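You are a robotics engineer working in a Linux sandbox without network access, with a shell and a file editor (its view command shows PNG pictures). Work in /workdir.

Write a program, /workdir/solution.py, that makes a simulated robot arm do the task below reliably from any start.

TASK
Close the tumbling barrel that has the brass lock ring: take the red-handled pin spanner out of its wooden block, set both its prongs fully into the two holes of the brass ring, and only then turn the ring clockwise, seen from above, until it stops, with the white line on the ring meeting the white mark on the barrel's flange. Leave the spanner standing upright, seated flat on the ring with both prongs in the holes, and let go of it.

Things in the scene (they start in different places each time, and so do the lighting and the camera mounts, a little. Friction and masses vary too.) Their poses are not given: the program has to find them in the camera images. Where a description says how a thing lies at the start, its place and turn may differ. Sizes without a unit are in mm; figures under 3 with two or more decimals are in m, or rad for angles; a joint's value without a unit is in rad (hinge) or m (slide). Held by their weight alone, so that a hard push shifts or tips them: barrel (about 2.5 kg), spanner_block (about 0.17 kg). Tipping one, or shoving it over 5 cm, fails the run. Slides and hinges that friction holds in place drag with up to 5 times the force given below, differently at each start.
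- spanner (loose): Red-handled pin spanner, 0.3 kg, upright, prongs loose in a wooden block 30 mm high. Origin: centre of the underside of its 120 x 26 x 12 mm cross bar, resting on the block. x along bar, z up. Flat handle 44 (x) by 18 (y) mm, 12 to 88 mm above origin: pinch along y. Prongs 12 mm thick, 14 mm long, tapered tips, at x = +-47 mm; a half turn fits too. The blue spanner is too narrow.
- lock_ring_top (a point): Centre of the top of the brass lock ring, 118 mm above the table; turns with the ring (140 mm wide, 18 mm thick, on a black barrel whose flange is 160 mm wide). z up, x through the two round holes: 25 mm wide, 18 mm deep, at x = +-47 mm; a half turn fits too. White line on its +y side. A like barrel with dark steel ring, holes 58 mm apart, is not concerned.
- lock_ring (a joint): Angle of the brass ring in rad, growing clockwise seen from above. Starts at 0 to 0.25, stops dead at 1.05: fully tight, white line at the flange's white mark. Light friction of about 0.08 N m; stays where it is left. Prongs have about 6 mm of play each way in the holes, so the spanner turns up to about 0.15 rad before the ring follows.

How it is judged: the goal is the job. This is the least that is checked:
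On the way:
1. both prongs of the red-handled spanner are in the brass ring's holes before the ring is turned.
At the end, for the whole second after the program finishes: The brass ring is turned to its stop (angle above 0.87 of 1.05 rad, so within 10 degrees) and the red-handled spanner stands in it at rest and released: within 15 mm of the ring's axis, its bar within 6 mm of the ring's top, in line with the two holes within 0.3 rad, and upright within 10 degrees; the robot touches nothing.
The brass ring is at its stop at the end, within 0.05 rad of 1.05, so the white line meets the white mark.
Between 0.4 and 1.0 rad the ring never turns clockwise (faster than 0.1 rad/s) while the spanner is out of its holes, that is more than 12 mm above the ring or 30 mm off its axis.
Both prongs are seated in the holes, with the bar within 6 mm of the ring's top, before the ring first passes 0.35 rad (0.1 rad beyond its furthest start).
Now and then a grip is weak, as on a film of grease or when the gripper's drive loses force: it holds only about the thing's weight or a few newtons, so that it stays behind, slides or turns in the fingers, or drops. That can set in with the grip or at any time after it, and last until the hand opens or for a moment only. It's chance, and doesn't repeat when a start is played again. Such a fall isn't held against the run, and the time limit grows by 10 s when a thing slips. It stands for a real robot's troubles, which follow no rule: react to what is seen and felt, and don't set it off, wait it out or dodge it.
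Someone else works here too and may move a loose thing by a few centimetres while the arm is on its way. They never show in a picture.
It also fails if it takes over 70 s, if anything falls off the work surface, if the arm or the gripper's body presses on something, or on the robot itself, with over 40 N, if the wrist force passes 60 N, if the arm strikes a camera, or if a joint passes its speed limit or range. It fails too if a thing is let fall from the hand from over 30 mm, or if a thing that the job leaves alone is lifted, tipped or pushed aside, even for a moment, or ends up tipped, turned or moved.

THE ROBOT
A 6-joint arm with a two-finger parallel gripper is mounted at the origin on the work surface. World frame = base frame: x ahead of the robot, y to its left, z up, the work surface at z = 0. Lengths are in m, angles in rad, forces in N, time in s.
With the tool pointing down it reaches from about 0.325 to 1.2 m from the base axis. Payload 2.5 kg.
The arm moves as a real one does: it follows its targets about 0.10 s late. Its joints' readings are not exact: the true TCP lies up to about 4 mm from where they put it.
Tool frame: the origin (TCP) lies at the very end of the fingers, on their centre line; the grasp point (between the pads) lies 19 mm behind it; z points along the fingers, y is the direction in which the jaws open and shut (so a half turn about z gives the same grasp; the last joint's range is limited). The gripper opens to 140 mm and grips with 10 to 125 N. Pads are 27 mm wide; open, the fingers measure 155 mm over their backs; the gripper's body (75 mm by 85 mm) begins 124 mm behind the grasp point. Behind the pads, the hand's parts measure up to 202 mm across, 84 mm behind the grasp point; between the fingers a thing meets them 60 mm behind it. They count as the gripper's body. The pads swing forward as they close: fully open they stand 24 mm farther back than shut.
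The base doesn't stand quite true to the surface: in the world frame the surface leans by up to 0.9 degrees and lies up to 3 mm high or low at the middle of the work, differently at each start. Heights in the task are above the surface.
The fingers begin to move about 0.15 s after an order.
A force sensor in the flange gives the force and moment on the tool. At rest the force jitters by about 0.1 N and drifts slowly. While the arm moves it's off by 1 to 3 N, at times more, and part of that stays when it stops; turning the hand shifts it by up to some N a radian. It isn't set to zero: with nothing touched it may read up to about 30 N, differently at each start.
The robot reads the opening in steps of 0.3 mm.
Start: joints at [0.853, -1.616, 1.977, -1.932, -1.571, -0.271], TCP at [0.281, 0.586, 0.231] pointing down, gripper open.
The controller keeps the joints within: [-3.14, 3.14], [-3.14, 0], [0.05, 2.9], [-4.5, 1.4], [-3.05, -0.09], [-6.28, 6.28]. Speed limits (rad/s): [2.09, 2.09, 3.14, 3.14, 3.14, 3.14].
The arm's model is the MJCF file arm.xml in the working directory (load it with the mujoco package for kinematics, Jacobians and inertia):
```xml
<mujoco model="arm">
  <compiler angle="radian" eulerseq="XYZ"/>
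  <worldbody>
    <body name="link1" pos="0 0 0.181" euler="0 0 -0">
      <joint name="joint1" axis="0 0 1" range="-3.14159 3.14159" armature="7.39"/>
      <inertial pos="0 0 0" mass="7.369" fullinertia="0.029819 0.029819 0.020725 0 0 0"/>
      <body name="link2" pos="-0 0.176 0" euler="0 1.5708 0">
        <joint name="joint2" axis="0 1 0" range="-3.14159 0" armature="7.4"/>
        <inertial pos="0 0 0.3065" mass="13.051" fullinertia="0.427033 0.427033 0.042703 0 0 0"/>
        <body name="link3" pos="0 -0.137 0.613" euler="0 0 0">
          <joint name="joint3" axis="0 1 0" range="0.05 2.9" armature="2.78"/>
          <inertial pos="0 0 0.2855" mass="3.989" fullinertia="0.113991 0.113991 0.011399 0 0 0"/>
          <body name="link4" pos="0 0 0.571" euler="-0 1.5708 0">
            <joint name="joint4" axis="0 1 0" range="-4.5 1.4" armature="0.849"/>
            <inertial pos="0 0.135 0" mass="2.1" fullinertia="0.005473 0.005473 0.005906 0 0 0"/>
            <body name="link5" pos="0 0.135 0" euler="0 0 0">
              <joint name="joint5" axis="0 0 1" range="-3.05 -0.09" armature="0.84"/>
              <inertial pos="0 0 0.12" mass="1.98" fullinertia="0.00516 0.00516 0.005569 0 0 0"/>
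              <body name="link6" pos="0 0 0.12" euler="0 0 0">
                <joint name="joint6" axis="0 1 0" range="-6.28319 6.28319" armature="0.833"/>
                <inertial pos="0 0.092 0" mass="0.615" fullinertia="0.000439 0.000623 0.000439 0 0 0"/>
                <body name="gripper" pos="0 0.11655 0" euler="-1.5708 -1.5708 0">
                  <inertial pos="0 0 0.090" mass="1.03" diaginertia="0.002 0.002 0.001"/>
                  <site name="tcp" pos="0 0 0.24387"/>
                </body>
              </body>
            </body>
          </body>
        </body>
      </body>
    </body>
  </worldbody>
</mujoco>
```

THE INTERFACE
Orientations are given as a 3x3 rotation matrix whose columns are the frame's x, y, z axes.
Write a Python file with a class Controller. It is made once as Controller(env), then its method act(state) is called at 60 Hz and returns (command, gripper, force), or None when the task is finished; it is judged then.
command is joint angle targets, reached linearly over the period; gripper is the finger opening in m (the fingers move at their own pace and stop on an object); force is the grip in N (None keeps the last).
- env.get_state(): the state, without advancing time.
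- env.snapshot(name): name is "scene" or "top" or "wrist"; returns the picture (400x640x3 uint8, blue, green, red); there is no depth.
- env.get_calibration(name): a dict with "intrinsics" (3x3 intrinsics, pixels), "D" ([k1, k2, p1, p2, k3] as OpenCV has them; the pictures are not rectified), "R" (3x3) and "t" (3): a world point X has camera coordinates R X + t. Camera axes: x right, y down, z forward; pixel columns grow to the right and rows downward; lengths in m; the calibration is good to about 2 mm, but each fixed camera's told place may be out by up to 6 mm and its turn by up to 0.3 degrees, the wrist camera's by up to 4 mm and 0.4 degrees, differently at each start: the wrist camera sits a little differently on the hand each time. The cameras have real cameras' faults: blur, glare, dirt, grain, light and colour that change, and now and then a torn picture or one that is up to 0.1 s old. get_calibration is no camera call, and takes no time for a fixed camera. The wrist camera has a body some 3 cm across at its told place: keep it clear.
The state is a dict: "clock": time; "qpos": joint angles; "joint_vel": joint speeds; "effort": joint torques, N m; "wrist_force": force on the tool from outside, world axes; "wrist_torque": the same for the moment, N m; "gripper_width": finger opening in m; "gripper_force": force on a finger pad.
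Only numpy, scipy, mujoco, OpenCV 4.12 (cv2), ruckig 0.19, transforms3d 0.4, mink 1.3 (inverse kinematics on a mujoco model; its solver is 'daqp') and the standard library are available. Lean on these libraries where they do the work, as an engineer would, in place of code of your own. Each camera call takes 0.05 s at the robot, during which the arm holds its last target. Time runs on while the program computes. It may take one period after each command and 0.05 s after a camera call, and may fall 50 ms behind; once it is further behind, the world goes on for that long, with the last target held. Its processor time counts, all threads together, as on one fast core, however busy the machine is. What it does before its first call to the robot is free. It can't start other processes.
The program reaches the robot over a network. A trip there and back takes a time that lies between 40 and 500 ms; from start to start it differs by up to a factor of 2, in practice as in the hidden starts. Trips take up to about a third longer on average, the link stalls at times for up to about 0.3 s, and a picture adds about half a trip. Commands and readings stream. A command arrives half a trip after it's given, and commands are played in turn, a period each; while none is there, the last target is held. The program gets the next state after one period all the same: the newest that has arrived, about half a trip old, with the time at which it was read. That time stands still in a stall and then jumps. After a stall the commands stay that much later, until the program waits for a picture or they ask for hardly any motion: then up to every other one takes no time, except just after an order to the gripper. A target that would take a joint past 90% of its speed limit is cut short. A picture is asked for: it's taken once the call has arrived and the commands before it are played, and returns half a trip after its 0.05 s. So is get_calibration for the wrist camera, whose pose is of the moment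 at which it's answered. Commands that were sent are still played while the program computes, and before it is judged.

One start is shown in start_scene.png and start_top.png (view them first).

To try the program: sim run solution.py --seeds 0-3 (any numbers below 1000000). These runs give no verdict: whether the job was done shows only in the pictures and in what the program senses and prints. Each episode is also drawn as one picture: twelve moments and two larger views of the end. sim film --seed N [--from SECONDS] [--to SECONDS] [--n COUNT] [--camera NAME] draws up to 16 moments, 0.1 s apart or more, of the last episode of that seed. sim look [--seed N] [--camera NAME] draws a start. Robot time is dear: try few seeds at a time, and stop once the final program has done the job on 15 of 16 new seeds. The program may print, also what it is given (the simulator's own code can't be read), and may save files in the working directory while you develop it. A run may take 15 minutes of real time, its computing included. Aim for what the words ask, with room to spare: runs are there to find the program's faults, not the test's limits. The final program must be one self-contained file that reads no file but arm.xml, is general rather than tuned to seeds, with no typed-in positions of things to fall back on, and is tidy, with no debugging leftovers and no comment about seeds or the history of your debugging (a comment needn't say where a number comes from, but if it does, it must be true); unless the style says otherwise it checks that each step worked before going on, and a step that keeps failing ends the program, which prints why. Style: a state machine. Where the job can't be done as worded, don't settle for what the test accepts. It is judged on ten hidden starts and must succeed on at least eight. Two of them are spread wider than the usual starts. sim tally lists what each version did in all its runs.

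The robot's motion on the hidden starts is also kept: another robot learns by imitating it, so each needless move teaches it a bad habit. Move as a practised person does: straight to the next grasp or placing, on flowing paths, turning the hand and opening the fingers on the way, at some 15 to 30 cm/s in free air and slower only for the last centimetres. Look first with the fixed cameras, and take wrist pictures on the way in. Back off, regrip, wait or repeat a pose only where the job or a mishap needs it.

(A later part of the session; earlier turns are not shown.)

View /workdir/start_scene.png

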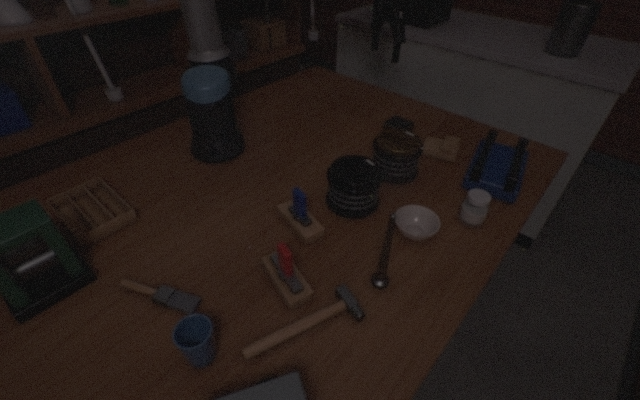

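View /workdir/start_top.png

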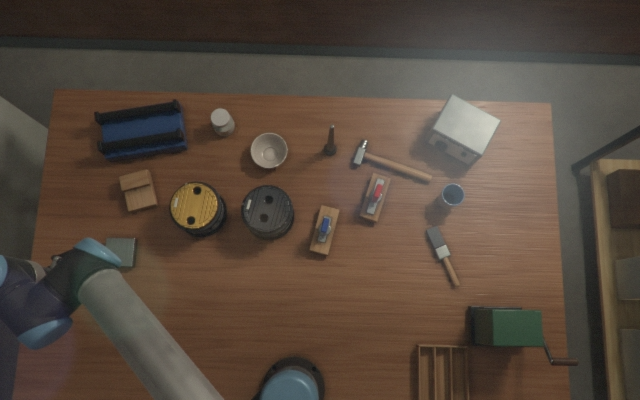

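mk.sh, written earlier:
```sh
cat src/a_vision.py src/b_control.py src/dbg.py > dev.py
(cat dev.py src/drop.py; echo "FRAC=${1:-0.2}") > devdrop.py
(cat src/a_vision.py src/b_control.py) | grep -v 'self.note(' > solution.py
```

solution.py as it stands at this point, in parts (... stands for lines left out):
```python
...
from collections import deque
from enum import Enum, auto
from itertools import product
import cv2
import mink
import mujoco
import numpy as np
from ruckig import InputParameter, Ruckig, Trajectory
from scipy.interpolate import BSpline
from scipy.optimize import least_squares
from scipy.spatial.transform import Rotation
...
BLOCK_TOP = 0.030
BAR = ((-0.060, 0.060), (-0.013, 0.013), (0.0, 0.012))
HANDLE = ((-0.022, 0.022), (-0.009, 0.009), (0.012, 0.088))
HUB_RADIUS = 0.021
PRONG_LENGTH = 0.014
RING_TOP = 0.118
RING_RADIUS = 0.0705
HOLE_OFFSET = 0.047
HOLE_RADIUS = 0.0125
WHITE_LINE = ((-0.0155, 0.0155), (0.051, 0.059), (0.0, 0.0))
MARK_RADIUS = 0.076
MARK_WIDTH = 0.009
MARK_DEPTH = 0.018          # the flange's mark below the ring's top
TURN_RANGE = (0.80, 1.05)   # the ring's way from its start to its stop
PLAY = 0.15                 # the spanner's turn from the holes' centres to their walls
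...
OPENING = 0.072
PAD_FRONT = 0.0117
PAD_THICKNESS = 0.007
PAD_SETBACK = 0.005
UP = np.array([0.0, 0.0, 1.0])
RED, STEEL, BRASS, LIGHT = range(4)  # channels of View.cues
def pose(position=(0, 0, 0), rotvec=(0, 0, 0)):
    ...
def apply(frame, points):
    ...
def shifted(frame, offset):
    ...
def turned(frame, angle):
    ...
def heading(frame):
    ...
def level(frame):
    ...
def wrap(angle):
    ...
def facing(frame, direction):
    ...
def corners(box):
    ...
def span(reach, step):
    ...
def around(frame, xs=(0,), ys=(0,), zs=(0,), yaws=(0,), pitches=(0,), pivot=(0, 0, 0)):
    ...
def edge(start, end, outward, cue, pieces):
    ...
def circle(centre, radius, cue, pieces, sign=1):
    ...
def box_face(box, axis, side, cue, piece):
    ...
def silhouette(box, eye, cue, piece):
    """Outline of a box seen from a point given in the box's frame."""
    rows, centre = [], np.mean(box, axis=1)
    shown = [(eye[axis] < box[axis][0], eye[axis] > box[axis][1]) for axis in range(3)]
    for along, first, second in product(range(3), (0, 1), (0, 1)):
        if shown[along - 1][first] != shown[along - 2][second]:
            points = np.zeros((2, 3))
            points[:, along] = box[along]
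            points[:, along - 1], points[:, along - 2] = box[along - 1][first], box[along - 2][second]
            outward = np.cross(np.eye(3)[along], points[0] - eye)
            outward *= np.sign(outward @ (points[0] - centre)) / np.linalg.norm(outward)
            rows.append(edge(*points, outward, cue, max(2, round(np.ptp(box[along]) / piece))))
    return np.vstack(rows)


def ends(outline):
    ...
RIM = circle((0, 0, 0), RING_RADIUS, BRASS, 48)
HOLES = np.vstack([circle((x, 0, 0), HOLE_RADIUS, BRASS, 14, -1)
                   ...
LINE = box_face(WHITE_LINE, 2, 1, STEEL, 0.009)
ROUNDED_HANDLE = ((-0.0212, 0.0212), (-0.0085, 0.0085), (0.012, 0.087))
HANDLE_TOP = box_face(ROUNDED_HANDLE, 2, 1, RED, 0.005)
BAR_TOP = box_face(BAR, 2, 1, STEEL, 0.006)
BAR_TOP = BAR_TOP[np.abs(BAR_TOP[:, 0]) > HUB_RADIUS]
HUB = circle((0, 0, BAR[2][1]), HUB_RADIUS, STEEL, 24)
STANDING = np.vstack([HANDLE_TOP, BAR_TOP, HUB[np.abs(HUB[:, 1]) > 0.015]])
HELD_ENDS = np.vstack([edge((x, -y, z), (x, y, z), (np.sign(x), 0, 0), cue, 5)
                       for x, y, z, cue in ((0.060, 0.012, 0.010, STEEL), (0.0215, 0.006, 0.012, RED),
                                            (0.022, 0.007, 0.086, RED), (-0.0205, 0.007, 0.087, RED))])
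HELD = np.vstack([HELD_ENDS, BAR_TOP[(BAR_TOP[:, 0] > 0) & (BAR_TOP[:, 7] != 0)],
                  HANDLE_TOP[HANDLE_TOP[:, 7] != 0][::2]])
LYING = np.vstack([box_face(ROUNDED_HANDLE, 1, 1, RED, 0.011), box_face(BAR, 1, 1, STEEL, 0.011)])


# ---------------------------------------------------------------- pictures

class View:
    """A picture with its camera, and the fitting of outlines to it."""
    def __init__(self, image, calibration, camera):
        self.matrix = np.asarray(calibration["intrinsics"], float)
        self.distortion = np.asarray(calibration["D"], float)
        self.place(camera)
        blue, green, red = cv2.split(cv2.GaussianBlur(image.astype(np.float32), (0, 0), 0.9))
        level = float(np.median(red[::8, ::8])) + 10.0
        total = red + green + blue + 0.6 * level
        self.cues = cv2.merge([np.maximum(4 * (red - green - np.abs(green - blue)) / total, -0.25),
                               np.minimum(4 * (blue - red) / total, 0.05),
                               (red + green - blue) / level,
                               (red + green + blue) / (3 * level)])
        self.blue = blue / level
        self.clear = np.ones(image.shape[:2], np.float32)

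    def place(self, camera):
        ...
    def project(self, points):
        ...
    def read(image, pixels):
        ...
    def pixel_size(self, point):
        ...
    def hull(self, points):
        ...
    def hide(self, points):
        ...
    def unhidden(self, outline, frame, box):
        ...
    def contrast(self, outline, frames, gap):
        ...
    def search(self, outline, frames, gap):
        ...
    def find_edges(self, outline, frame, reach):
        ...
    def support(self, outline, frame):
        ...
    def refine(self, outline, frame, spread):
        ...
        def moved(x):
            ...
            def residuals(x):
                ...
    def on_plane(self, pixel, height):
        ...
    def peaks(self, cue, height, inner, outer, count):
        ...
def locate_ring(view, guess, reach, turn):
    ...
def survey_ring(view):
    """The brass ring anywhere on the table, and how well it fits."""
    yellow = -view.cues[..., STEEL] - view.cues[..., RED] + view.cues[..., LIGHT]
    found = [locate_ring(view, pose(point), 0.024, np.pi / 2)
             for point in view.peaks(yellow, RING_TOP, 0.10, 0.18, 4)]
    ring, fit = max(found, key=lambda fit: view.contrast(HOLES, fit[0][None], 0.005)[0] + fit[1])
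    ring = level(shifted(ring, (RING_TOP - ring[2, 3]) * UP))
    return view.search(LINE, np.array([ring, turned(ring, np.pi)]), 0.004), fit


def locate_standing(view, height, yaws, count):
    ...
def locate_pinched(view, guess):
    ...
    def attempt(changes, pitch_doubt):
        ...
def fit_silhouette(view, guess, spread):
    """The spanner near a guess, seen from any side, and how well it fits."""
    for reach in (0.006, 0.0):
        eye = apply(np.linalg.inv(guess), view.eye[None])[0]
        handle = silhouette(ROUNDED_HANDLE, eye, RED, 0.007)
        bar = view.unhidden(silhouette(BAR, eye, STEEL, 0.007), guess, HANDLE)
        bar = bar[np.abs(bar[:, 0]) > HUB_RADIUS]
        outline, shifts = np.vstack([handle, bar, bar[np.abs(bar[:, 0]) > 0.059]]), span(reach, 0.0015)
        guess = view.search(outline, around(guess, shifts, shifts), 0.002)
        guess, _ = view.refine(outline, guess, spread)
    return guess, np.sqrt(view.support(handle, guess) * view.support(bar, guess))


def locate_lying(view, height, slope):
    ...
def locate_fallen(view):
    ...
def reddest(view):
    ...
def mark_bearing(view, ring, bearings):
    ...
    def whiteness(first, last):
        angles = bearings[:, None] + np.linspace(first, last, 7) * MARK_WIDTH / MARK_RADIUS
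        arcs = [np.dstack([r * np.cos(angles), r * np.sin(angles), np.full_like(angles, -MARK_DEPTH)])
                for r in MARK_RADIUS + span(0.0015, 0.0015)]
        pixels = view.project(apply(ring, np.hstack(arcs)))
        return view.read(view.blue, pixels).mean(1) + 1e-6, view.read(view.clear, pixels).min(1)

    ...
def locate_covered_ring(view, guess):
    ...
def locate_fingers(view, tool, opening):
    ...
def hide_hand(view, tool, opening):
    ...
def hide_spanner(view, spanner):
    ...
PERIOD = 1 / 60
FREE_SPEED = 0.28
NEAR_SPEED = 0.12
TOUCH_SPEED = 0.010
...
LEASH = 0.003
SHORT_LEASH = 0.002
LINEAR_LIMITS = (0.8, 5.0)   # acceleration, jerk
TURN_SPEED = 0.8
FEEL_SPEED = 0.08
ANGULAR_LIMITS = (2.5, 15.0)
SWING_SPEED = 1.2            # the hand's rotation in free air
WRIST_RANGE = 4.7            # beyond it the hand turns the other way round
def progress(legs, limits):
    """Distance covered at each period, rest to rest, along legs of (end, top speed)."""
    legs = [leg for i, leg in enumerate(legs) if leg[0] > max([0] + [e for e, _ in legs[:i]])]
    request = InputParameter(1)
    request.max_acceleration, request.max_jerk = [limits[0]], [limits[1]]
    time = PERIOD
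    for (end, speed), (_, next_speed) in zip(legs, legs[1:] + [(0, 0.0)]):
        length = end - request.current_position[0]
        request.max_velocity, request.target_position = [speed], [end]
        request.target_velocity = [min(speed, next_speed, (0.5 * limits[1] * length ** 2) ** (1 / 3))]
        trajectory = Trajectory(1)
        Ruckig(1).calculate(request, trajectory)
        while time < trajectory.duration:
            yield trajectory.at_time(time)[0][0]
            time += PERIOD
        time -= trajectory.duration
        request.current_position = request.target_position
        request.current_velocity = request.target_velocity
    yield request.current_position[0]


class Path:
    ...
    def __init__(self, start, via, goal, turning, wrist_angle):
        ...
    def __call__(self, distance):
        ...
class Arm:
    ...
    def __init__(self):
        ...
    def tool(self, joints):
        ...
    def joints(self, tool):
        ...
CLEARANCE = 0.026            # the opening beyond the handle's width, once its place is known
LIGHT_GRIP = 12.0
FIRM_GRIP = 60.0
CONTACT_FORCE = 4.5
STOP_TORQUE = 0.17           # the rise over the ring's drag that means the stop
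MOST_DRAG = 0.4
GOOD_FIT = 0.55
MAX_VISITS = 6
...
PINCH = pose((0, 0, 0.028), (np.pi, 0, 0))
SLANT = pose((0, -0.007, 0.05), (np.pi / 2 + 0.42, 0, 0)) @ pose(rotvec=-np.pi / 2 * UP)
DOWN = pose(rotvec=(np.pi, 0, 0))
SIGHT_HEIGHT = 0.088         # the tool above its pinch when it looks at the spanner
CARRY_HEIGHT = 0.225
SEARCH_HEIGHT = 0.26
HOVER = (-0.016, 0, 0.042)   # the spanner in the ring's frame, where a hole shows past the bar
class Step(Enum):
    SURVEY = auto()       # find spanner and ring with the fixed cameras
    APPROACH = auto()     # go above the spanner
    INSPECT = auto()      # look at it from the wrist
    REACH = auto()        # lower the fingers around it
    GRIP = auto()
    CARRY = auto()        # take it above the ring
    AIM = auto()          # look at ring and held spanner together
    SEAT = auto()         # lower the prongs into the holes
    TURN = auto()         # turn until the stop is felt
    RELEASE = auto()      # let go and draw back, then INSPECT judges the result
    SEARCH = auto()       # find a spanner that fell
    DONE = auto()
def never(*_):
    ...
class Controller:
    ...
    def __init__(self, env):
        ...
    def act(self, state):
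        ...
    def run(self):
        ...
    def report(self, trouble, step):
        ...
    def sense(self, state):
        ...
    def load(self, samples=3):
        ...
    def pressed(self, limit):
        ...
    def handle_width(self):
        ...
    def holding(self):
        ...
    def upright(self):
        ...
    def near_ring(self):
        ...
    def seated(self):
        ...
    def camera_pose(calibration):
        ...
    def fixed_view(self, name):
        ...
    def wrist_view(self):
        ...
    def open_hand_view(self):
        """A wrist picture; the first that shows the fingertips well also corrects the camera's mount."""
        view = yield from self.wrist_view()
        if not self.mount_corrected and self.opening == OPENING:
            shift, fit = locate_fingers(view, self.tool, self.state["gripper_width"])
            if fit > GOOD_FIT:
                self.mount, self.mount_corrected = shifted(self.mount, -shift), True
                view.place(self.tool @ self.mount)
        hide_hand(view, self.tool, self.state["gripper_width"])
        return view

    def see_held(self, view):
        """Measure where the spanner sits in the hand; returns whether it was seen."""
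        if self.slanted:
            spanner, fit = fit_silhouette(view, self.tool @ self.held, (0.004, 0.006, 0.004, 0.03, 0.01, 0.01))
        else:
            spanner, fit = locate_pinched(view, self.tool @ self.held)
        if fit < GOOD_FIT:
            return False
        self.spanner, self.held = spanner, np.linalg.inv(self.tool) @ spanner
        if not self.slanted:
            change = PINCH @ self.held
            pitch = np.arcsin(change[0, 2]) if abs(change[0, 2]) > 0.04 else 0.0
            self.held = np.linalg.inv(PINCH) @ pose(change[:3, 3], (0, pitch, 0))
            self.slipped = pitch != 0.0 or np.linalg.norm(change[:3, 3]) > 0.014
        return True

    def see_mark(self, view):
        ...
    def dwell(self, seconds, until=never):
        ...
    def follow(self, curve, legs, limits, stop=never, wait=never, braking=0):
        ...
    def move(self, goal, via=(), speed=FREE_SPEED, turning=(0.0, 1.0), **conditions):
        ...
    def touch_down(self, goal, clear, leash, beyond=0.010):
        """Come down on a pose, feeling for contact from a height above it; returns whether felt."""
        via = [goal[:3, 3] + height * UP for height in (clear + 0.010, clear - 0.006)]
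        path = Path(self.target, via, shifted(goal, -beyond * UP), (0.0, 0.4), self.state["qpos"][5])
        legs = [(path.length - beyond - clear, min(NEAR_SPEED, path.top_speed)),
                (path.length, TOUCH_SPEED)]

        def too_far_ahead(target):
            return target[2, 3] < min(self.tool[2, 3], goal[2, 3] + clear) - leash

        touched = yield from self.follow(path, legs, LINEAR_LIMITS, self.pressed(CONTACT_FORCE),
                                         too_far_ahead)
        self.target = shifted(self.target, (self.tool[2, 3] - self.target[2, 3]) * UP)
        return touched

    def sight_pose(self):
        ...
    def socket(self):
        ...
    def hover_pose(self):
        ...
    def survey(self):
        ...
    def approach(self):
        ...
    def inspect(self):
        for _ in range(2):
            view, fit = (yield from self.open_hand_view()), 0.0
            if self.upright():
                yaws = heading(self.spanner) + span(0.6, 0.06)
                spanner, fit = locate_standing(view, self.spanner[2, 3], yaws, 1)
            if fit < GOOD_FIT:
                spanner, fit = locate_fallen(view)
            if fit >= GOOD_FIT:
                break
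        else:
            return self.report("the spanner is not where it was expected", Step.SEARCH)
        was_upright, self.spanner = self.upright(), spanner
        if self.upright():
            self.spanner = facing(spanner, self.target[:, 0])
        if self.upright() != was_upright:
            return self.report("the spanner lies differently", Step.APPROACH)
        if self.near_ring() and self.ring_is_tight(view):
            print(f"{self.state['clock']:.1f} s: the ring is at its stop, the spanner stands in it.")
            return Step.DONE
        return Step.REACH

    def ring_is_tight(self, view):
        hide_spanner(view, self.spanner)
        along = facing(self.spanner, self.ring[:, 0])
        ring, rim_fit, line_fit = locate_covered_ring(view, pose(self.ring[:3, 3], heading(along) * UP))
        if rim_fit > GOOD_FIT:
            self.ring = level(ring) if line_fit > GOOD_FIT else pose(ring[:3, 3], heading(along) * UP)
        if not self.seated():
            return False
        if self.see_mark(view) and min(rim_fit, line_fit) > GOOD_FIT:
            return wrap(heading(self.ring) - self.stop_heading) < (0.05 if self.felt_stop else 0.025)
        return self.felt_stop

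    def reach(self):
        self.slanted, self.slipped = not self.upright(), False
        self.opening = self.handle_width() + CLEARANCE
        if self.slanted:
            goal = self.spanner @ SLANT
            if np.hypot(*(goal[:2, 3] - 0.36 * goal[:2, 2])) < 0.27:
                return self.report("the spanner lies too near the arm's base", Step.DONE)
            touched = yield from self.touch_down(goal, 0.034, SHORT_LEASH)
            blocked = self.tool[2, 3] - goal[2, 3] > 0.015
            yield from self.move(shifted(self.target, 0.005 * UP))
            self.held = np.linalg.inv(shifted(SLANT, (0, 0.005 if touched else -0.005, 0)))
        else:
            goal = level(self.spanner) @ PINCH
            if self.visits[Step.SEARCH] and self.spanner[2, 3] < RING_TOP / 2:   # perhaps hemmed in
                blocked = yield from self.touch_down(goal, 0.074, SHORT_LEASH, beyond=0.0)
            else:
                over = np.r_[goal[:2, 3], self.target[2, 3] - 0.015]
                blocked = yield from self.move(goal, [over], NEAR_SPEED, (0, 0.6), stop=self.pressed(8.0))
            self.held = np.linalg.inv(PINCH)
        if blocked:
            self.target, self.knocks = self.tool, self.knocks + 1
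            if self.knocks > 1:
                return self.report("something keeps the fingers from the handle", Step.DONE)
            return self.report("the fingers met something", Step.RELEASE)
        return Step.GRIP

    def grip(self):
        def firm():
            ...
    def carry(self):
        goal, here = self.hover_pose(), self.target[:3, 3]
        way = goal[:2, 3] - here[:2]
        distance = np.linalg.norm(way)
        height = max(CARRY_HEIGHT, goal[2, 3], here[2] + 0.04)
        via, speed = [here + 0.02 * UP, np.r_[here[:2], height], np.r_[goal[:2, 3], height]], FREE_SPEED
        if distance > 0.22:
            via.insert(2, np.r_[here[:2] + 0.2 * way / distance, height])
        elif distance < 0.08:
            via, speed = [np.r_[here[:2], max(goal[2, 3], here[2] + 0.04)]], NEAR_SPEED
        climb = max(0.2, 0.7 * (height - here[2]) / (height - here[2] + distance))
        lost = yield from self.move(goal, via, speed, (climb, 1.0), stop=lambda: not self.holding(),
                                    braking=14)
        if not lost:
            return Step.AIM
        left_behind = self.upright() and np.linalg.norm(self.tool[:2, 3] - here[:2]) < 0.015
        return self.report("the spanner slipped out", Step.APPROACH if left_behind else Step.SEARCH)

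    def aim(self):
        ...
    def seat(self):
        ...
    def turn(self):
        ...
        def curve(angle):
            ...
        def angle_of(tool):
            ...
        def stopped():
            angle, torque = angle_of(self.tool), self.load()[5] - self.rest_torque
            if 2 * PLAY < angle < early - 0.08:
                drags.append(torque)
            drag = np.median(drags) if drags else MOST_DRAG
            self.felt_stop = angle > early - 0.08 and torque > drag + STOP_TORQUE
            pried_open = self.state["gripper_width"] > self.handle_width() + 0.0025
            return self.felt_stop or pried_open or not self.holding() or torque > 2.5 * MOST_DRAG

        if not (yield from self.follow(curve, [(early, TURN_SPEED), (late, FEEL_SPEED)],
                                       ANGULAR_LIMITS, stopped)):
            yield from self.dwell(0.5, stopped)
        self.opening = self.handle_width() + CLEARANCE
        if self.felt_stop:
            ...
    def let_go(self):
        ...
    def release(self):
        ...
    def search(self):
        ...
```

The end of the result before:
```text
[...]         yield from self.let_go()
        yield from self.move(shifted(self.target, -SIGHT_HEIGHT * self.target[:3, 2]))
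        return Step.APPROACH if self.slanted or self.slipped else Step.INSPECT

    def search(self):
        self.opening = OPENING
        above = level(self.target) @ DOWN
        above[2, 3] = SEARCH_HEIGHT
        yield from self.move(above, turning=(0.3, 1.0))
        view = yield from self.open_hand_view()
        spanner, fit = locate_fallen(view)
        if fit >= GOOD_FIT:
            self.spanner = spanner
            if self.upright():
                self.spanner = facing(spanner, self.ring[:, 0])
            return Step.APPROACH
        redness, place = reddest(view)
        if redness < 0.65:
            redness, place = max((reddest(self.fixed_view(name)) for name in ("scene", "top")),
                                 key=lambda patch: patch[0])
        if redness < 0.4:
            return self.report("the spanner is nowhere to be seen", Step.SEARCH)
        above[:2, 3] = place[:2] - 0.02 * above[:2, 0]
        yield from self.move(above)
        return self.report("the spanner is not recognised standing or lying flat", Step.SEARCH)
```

```bash
cd /workdir; sh mk.sh; python - <<'E'
s=open("solution.py").read()
def R(a,b):
    global s
    assert s.count(a)==1,a
    s=s.replace(a,b)
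R("level = float(np.median(red[::8, ::8])) + 10.0","brightness = float(np.median(red[::8, ::8])) + 10.0")
R("0.6 * level","0.6 * brightness");R("(red + green - blue) / level","(red + green - blue) / brightness");R("(3 * level)","(3 * brightness)");R("blue / level","blue / brightness")
R("""            points[:, along - 1], points[:, along - 2] = box[along - 1][first], box[along - 2][second]
""","""            points[:, along - 1] = box[along - 1][first]
            points[:, along - 2] = box[along - 2][second]
""")
R("""HELD_ENDS = np.vstack([edge((x, -y, z), (x, y, z), (np.sign(x), 0, 0), cue, 5)
                       for x, y, z, cue in ((0.060, 0.012, 0.010, STEEL), (0.0215, 0.006, 0.012, RED),
                                            (0.022, 0.007, 0.086, RED), (-0.0205, 0.007, 0.087, RED))])
""","""HELD_ENDS = np.vstack([edge((x, -y, z), (x, y, z), (np.sign(x), 0, 0), cue, 5) for x, y, z, cue in (
    (0.060, 0.012, 0.010, STEEL),    # the bar's end
    (0.0215, 0.006, 0.012, RED),     # the handle's foot
    (0.022, 0.007, 0.086, RED),      # the near and far edges of its top
    (-0.0205, 0.007, 0.087, RED))])
""")
R("""    ring, fit = max(found, key=lambda fit: view.contrast(HOLES, fit[0][None], 0.005)[0] + fit[1])
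""","""    ring, fit = max(found, default=(pose(), 0.0),
                    key=lambda fit: view.contrast(HOLES, fit[0][None], 0.005)[0] + fit[1])
""")
R("""        outline, shifts = np.vstack([handle, bar, bar[np.abs(bar[:, 0]) > 0.059]]), span(reach, 0.0015)
""","""        outline = np.vstack([handle, bar, bar[np.abs(bar[:, 0]) > 0.059]])
        shifts = span(reach, 0.0015)
""")
R("""        arcs = [np.dstack([r * np.cos(angles), r * np.sin(angles), np.full_like(angles, -MARK_DEPTH)])
""","""        depths = np.full_like(angles, -MARK_DEPTH)
        arcs = [np.dstack([r * np.cos(angles), r * np.sin(angles), depths])
""")
R("""        request.target_velocity = [min(speed, next_speed, (0.5 * limits[1] * length ** 2) ** (1 / 3))]
""","""        attainable = (0.5 * limits[1] * length ** 2) ** (1 / 3)
        request.target_velocity = [min(speed, next_speed, attainable)]
""")
R("A wrist picture; the first that shows the fingertips well also corrects the camera's mount.","A wrist picture; the first to show the fingertips well corrects the camera's mount.")
R("""            spanner, fit = fit_silhouette(view, self.tool @ self.held, (0.004, 0.006, 0.004, 0.03, 0.01, 0.01))
""","""            spread = (0.004, 0.006, 0.004, 0.03, 0.01, 0.01)
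            spanner, fit = fit_silhouette(view, self.tool @ self.held, spread)
""")
R("""        path = Path(self.target, via, shifted(goal, -beyond * UP), (0.0, 0.4), self.state["qpos"][5])
""","""        end = shifted(goal, -beyond * UP)
        path = Path(self.target, via, end, (0.0, 0.4), self.state["qpos"][5])
""")
R("the ring is at its stop, the spanner stands in it.","ring at its stop, spanner standing in it.")
R("""        along = facing(self.spanner, self.ring[:, 0])
        ring, rim_fit, line_fit = locate_covered_ring(view, pose(self.ring[:3, 3], heading(along) * UP))
""","""        along = heading(facing(self.spanner, self.ring[:, 0])) * UP
        ring, rim_fit, line_fit = locate_covered_ring(view, pose(self.ring[:3, 3], along))
""")
R("pose(ring[:3, 3], heading(along) * UP)","pose(ring[:3, 3], along)")
R("""    def ring_is_tight(self, view):
""","""    def ring_is_tight(self, view):
        \"\"\"Whether the spanner is seated and line meets mark; in glare, the felt stop decides.\"\"\"
""")
R("""            return wrap(heading(self.ring) - self.stop_heading) < (0.05 if self.felt_stop else 0.025)
""","""            way_left = wrap(heading(self.ring) - self.stop_heading)
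            return way_left < (0.04 if self.felt_stop else 0.02)
""")
R("""blocked = yield from self.move(goal, [over], NEAR_SPEED, (0, 0.6), stop=self.pressed(8.0))""","""blocked = yield from self.move(goal, [over], NEAR_SPEED, (0.0, 0.6),
                                               stop=self.pressed(2 * CONTACT_FORCE))""")
R("""        via, speed = [here + 0.02 * UP, np.r_[here[:2], height], np.r_[goal[:2, 3], height]], FREE_SPEED
""","""        via = [here + 0.02 * UP, np.r_[here[:2], height], np.r_[goal[:2, 3], height]]
        speed = FREE_SPEED
""")
R("""            if np.hypot(*(goal[:2, 3] - 0.36 * goal[:2, 2])) < 0.27:
""","""            wrist = goal[:3, 3] - 0.36 * goal[:3, 2]
            if np.hypot(*wrist[:2]) < 0.27:
""")
R("""            yield from self.move(shifted(self.target, 0.005 * UP))
""","""            yield from self.move(shifted(self.target, 0.005 * UP))   # room for the pads to swing
""")
R("""        self.opening = self.handle_width() + CLEARANCE
        if self.felt_stop:
""","""        self.opening = self.handle_width() + CLEARANCE
        if self.felt_stop:   # take the load off the prongs while the fingers start to open
""")
open("solution.py","w").write(s)
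E
awk 'length>100{print NR": "length}' solution.py; grep -n "note\|seed" solution.py; sim run solution.py --seeds 100-103; sim run solution.py --seeds 104-107
```

```text
seed 100: ran (20.91 s, 0.27 s of it while the program computed)
  peaks (forces smoothed over 0.04 s; joint_speed as a share of its limit): {'wrist_N': 23.68, 'joint_speed': 0.31}
  printed:
    6.7 s: the spanner slipped out; going to APPROACH.
    19.5 s: ring at its stop, spanner standing in it.
seed 101: ran (21.37 s, 0.13 s of it while the program computed)
  peaks (forces smoothed over 0.04 s; joint_speed as a share of its limit): {'wrist_N': 24.57, 'joint_speed': 0.38}
  printed:
    13.8 s: the stop was not felt; going to RELEASE.
    19.9 s: ring at its stop, spanner standing in it.
seed 102: ran (19.37 s, 0.12 s of it while the program computed)
  peaks (forces smoothed over 0.04 s; joint_speed as a share of its limit): {'wrist_N': 26.93, 'joint_speed': 0.29}; upsets: ['barrel was moved 26 mm at 1.7 s']
  printed:
    11.0 s: the ring's holes are not seen clearly; going to AIM.
    17.9 s: ring at its stop, spanner standing in it.
seed 103: ran (16.8 s, 0.07 s of it while the program computed)
  peaks (forces smoothed over 0.04 s; joint_speed as a share of its limit): {'wrist_N': 26.68, 'joint_speed': 0.34}; upsets: ['barrel was moved 18 mm at 7.6 s']
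  printed:
    15.4 s: ring at its stop, spanner standing in it.
seed 100 drawn, picture: /workdir/pics/film_45_100.png
seed 101 drawn, picture: /workdir/pics/film_45_101.png
seed 102 drawn, picture: /workdir/pics/film_45_102.png
seed 103 drawn, picture: /workdir/pics/film_45_103.png
4 run
seed 104: ran (16.97 s, 0.18 s of it while the program computed)
  peaks (forces smoothed over 0.04 s; joint_speed as a share of its limit): {'wrist_N': 15.79, 'joint_speed': 0.28}
  printed:
    15.6 s: ring at its stop, spanner standing in it.
seed 105: ran (18.5 s, 0.12 s of it while the program computed)
  peaks (forces smoothed over 0.04 s; joint_speed as a share of its limit): {'wrist_N': 23.81, 'joint_speed': 0.33}; upsets: ['barrel was moved 29 mm at 9.1 s']
  printed:
    17.1 s: ring at its stop, spanner standing in it.
seed 106: ran (18.84 s, 0.22 s of it while the program computed)
  peaks (forces smoothed over 0.04 s; joint_speed as a share of its limit): {'wrist_N': 23.68, 'joint_speed': 0.41}
  printed:
    17.4 s: ring at its stop, spanner standing in it.
seed 107: ran (18.11 s, 0.07 s of it while the program computed)
  peaks (forces smoothed over 0.04 s; joint_speed as a share of its limit): {'wrist_N': 26.24, 'joint_speed': 0.53}
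  printed:
    16.7 s: ring at its stop, spanner standing in it.
seed 104 drawn, picture: /workdir/pics/film_49_104.png
seed 105 drawn, picture: /workdir/pics/film_49_105.png
seed 106 drawn, picture: /workdir/pics/film_49_106.png
seed 107 drawn, picture: /workdir/pics/film_49_107.png
4 run
```

```bash
cd /workdir; cat > ends.py <<'E'
import cv2,sys,glob,numpy as np,os
ims=[]
for n in sys.argv[1:]:
    f=max(glob.glob(f"pics/film_*_{n}.png"),key=os.path.getmtime); im=cv2.imread(f); a=im[675:1125,80:480].copy(); cv2.putText(a,n,(5,440),0,.8,(255,255,255),2); ims.append(a)
cv2.imwrite("m.png",np.vstack([np.hstack(ims[i:i+4]) for i in range(0,len(ims),4)]))
E
python ends.py 100 101 102 103 104 105 106 107; sim film --seed 101 --from 11.5 --to 14.5 --n 9 --camera wrist
```

View /workdir/m.png

View /workdir/pics/part_4_101.png

```text
picture: /workdir/pics/part_4_101.png
```

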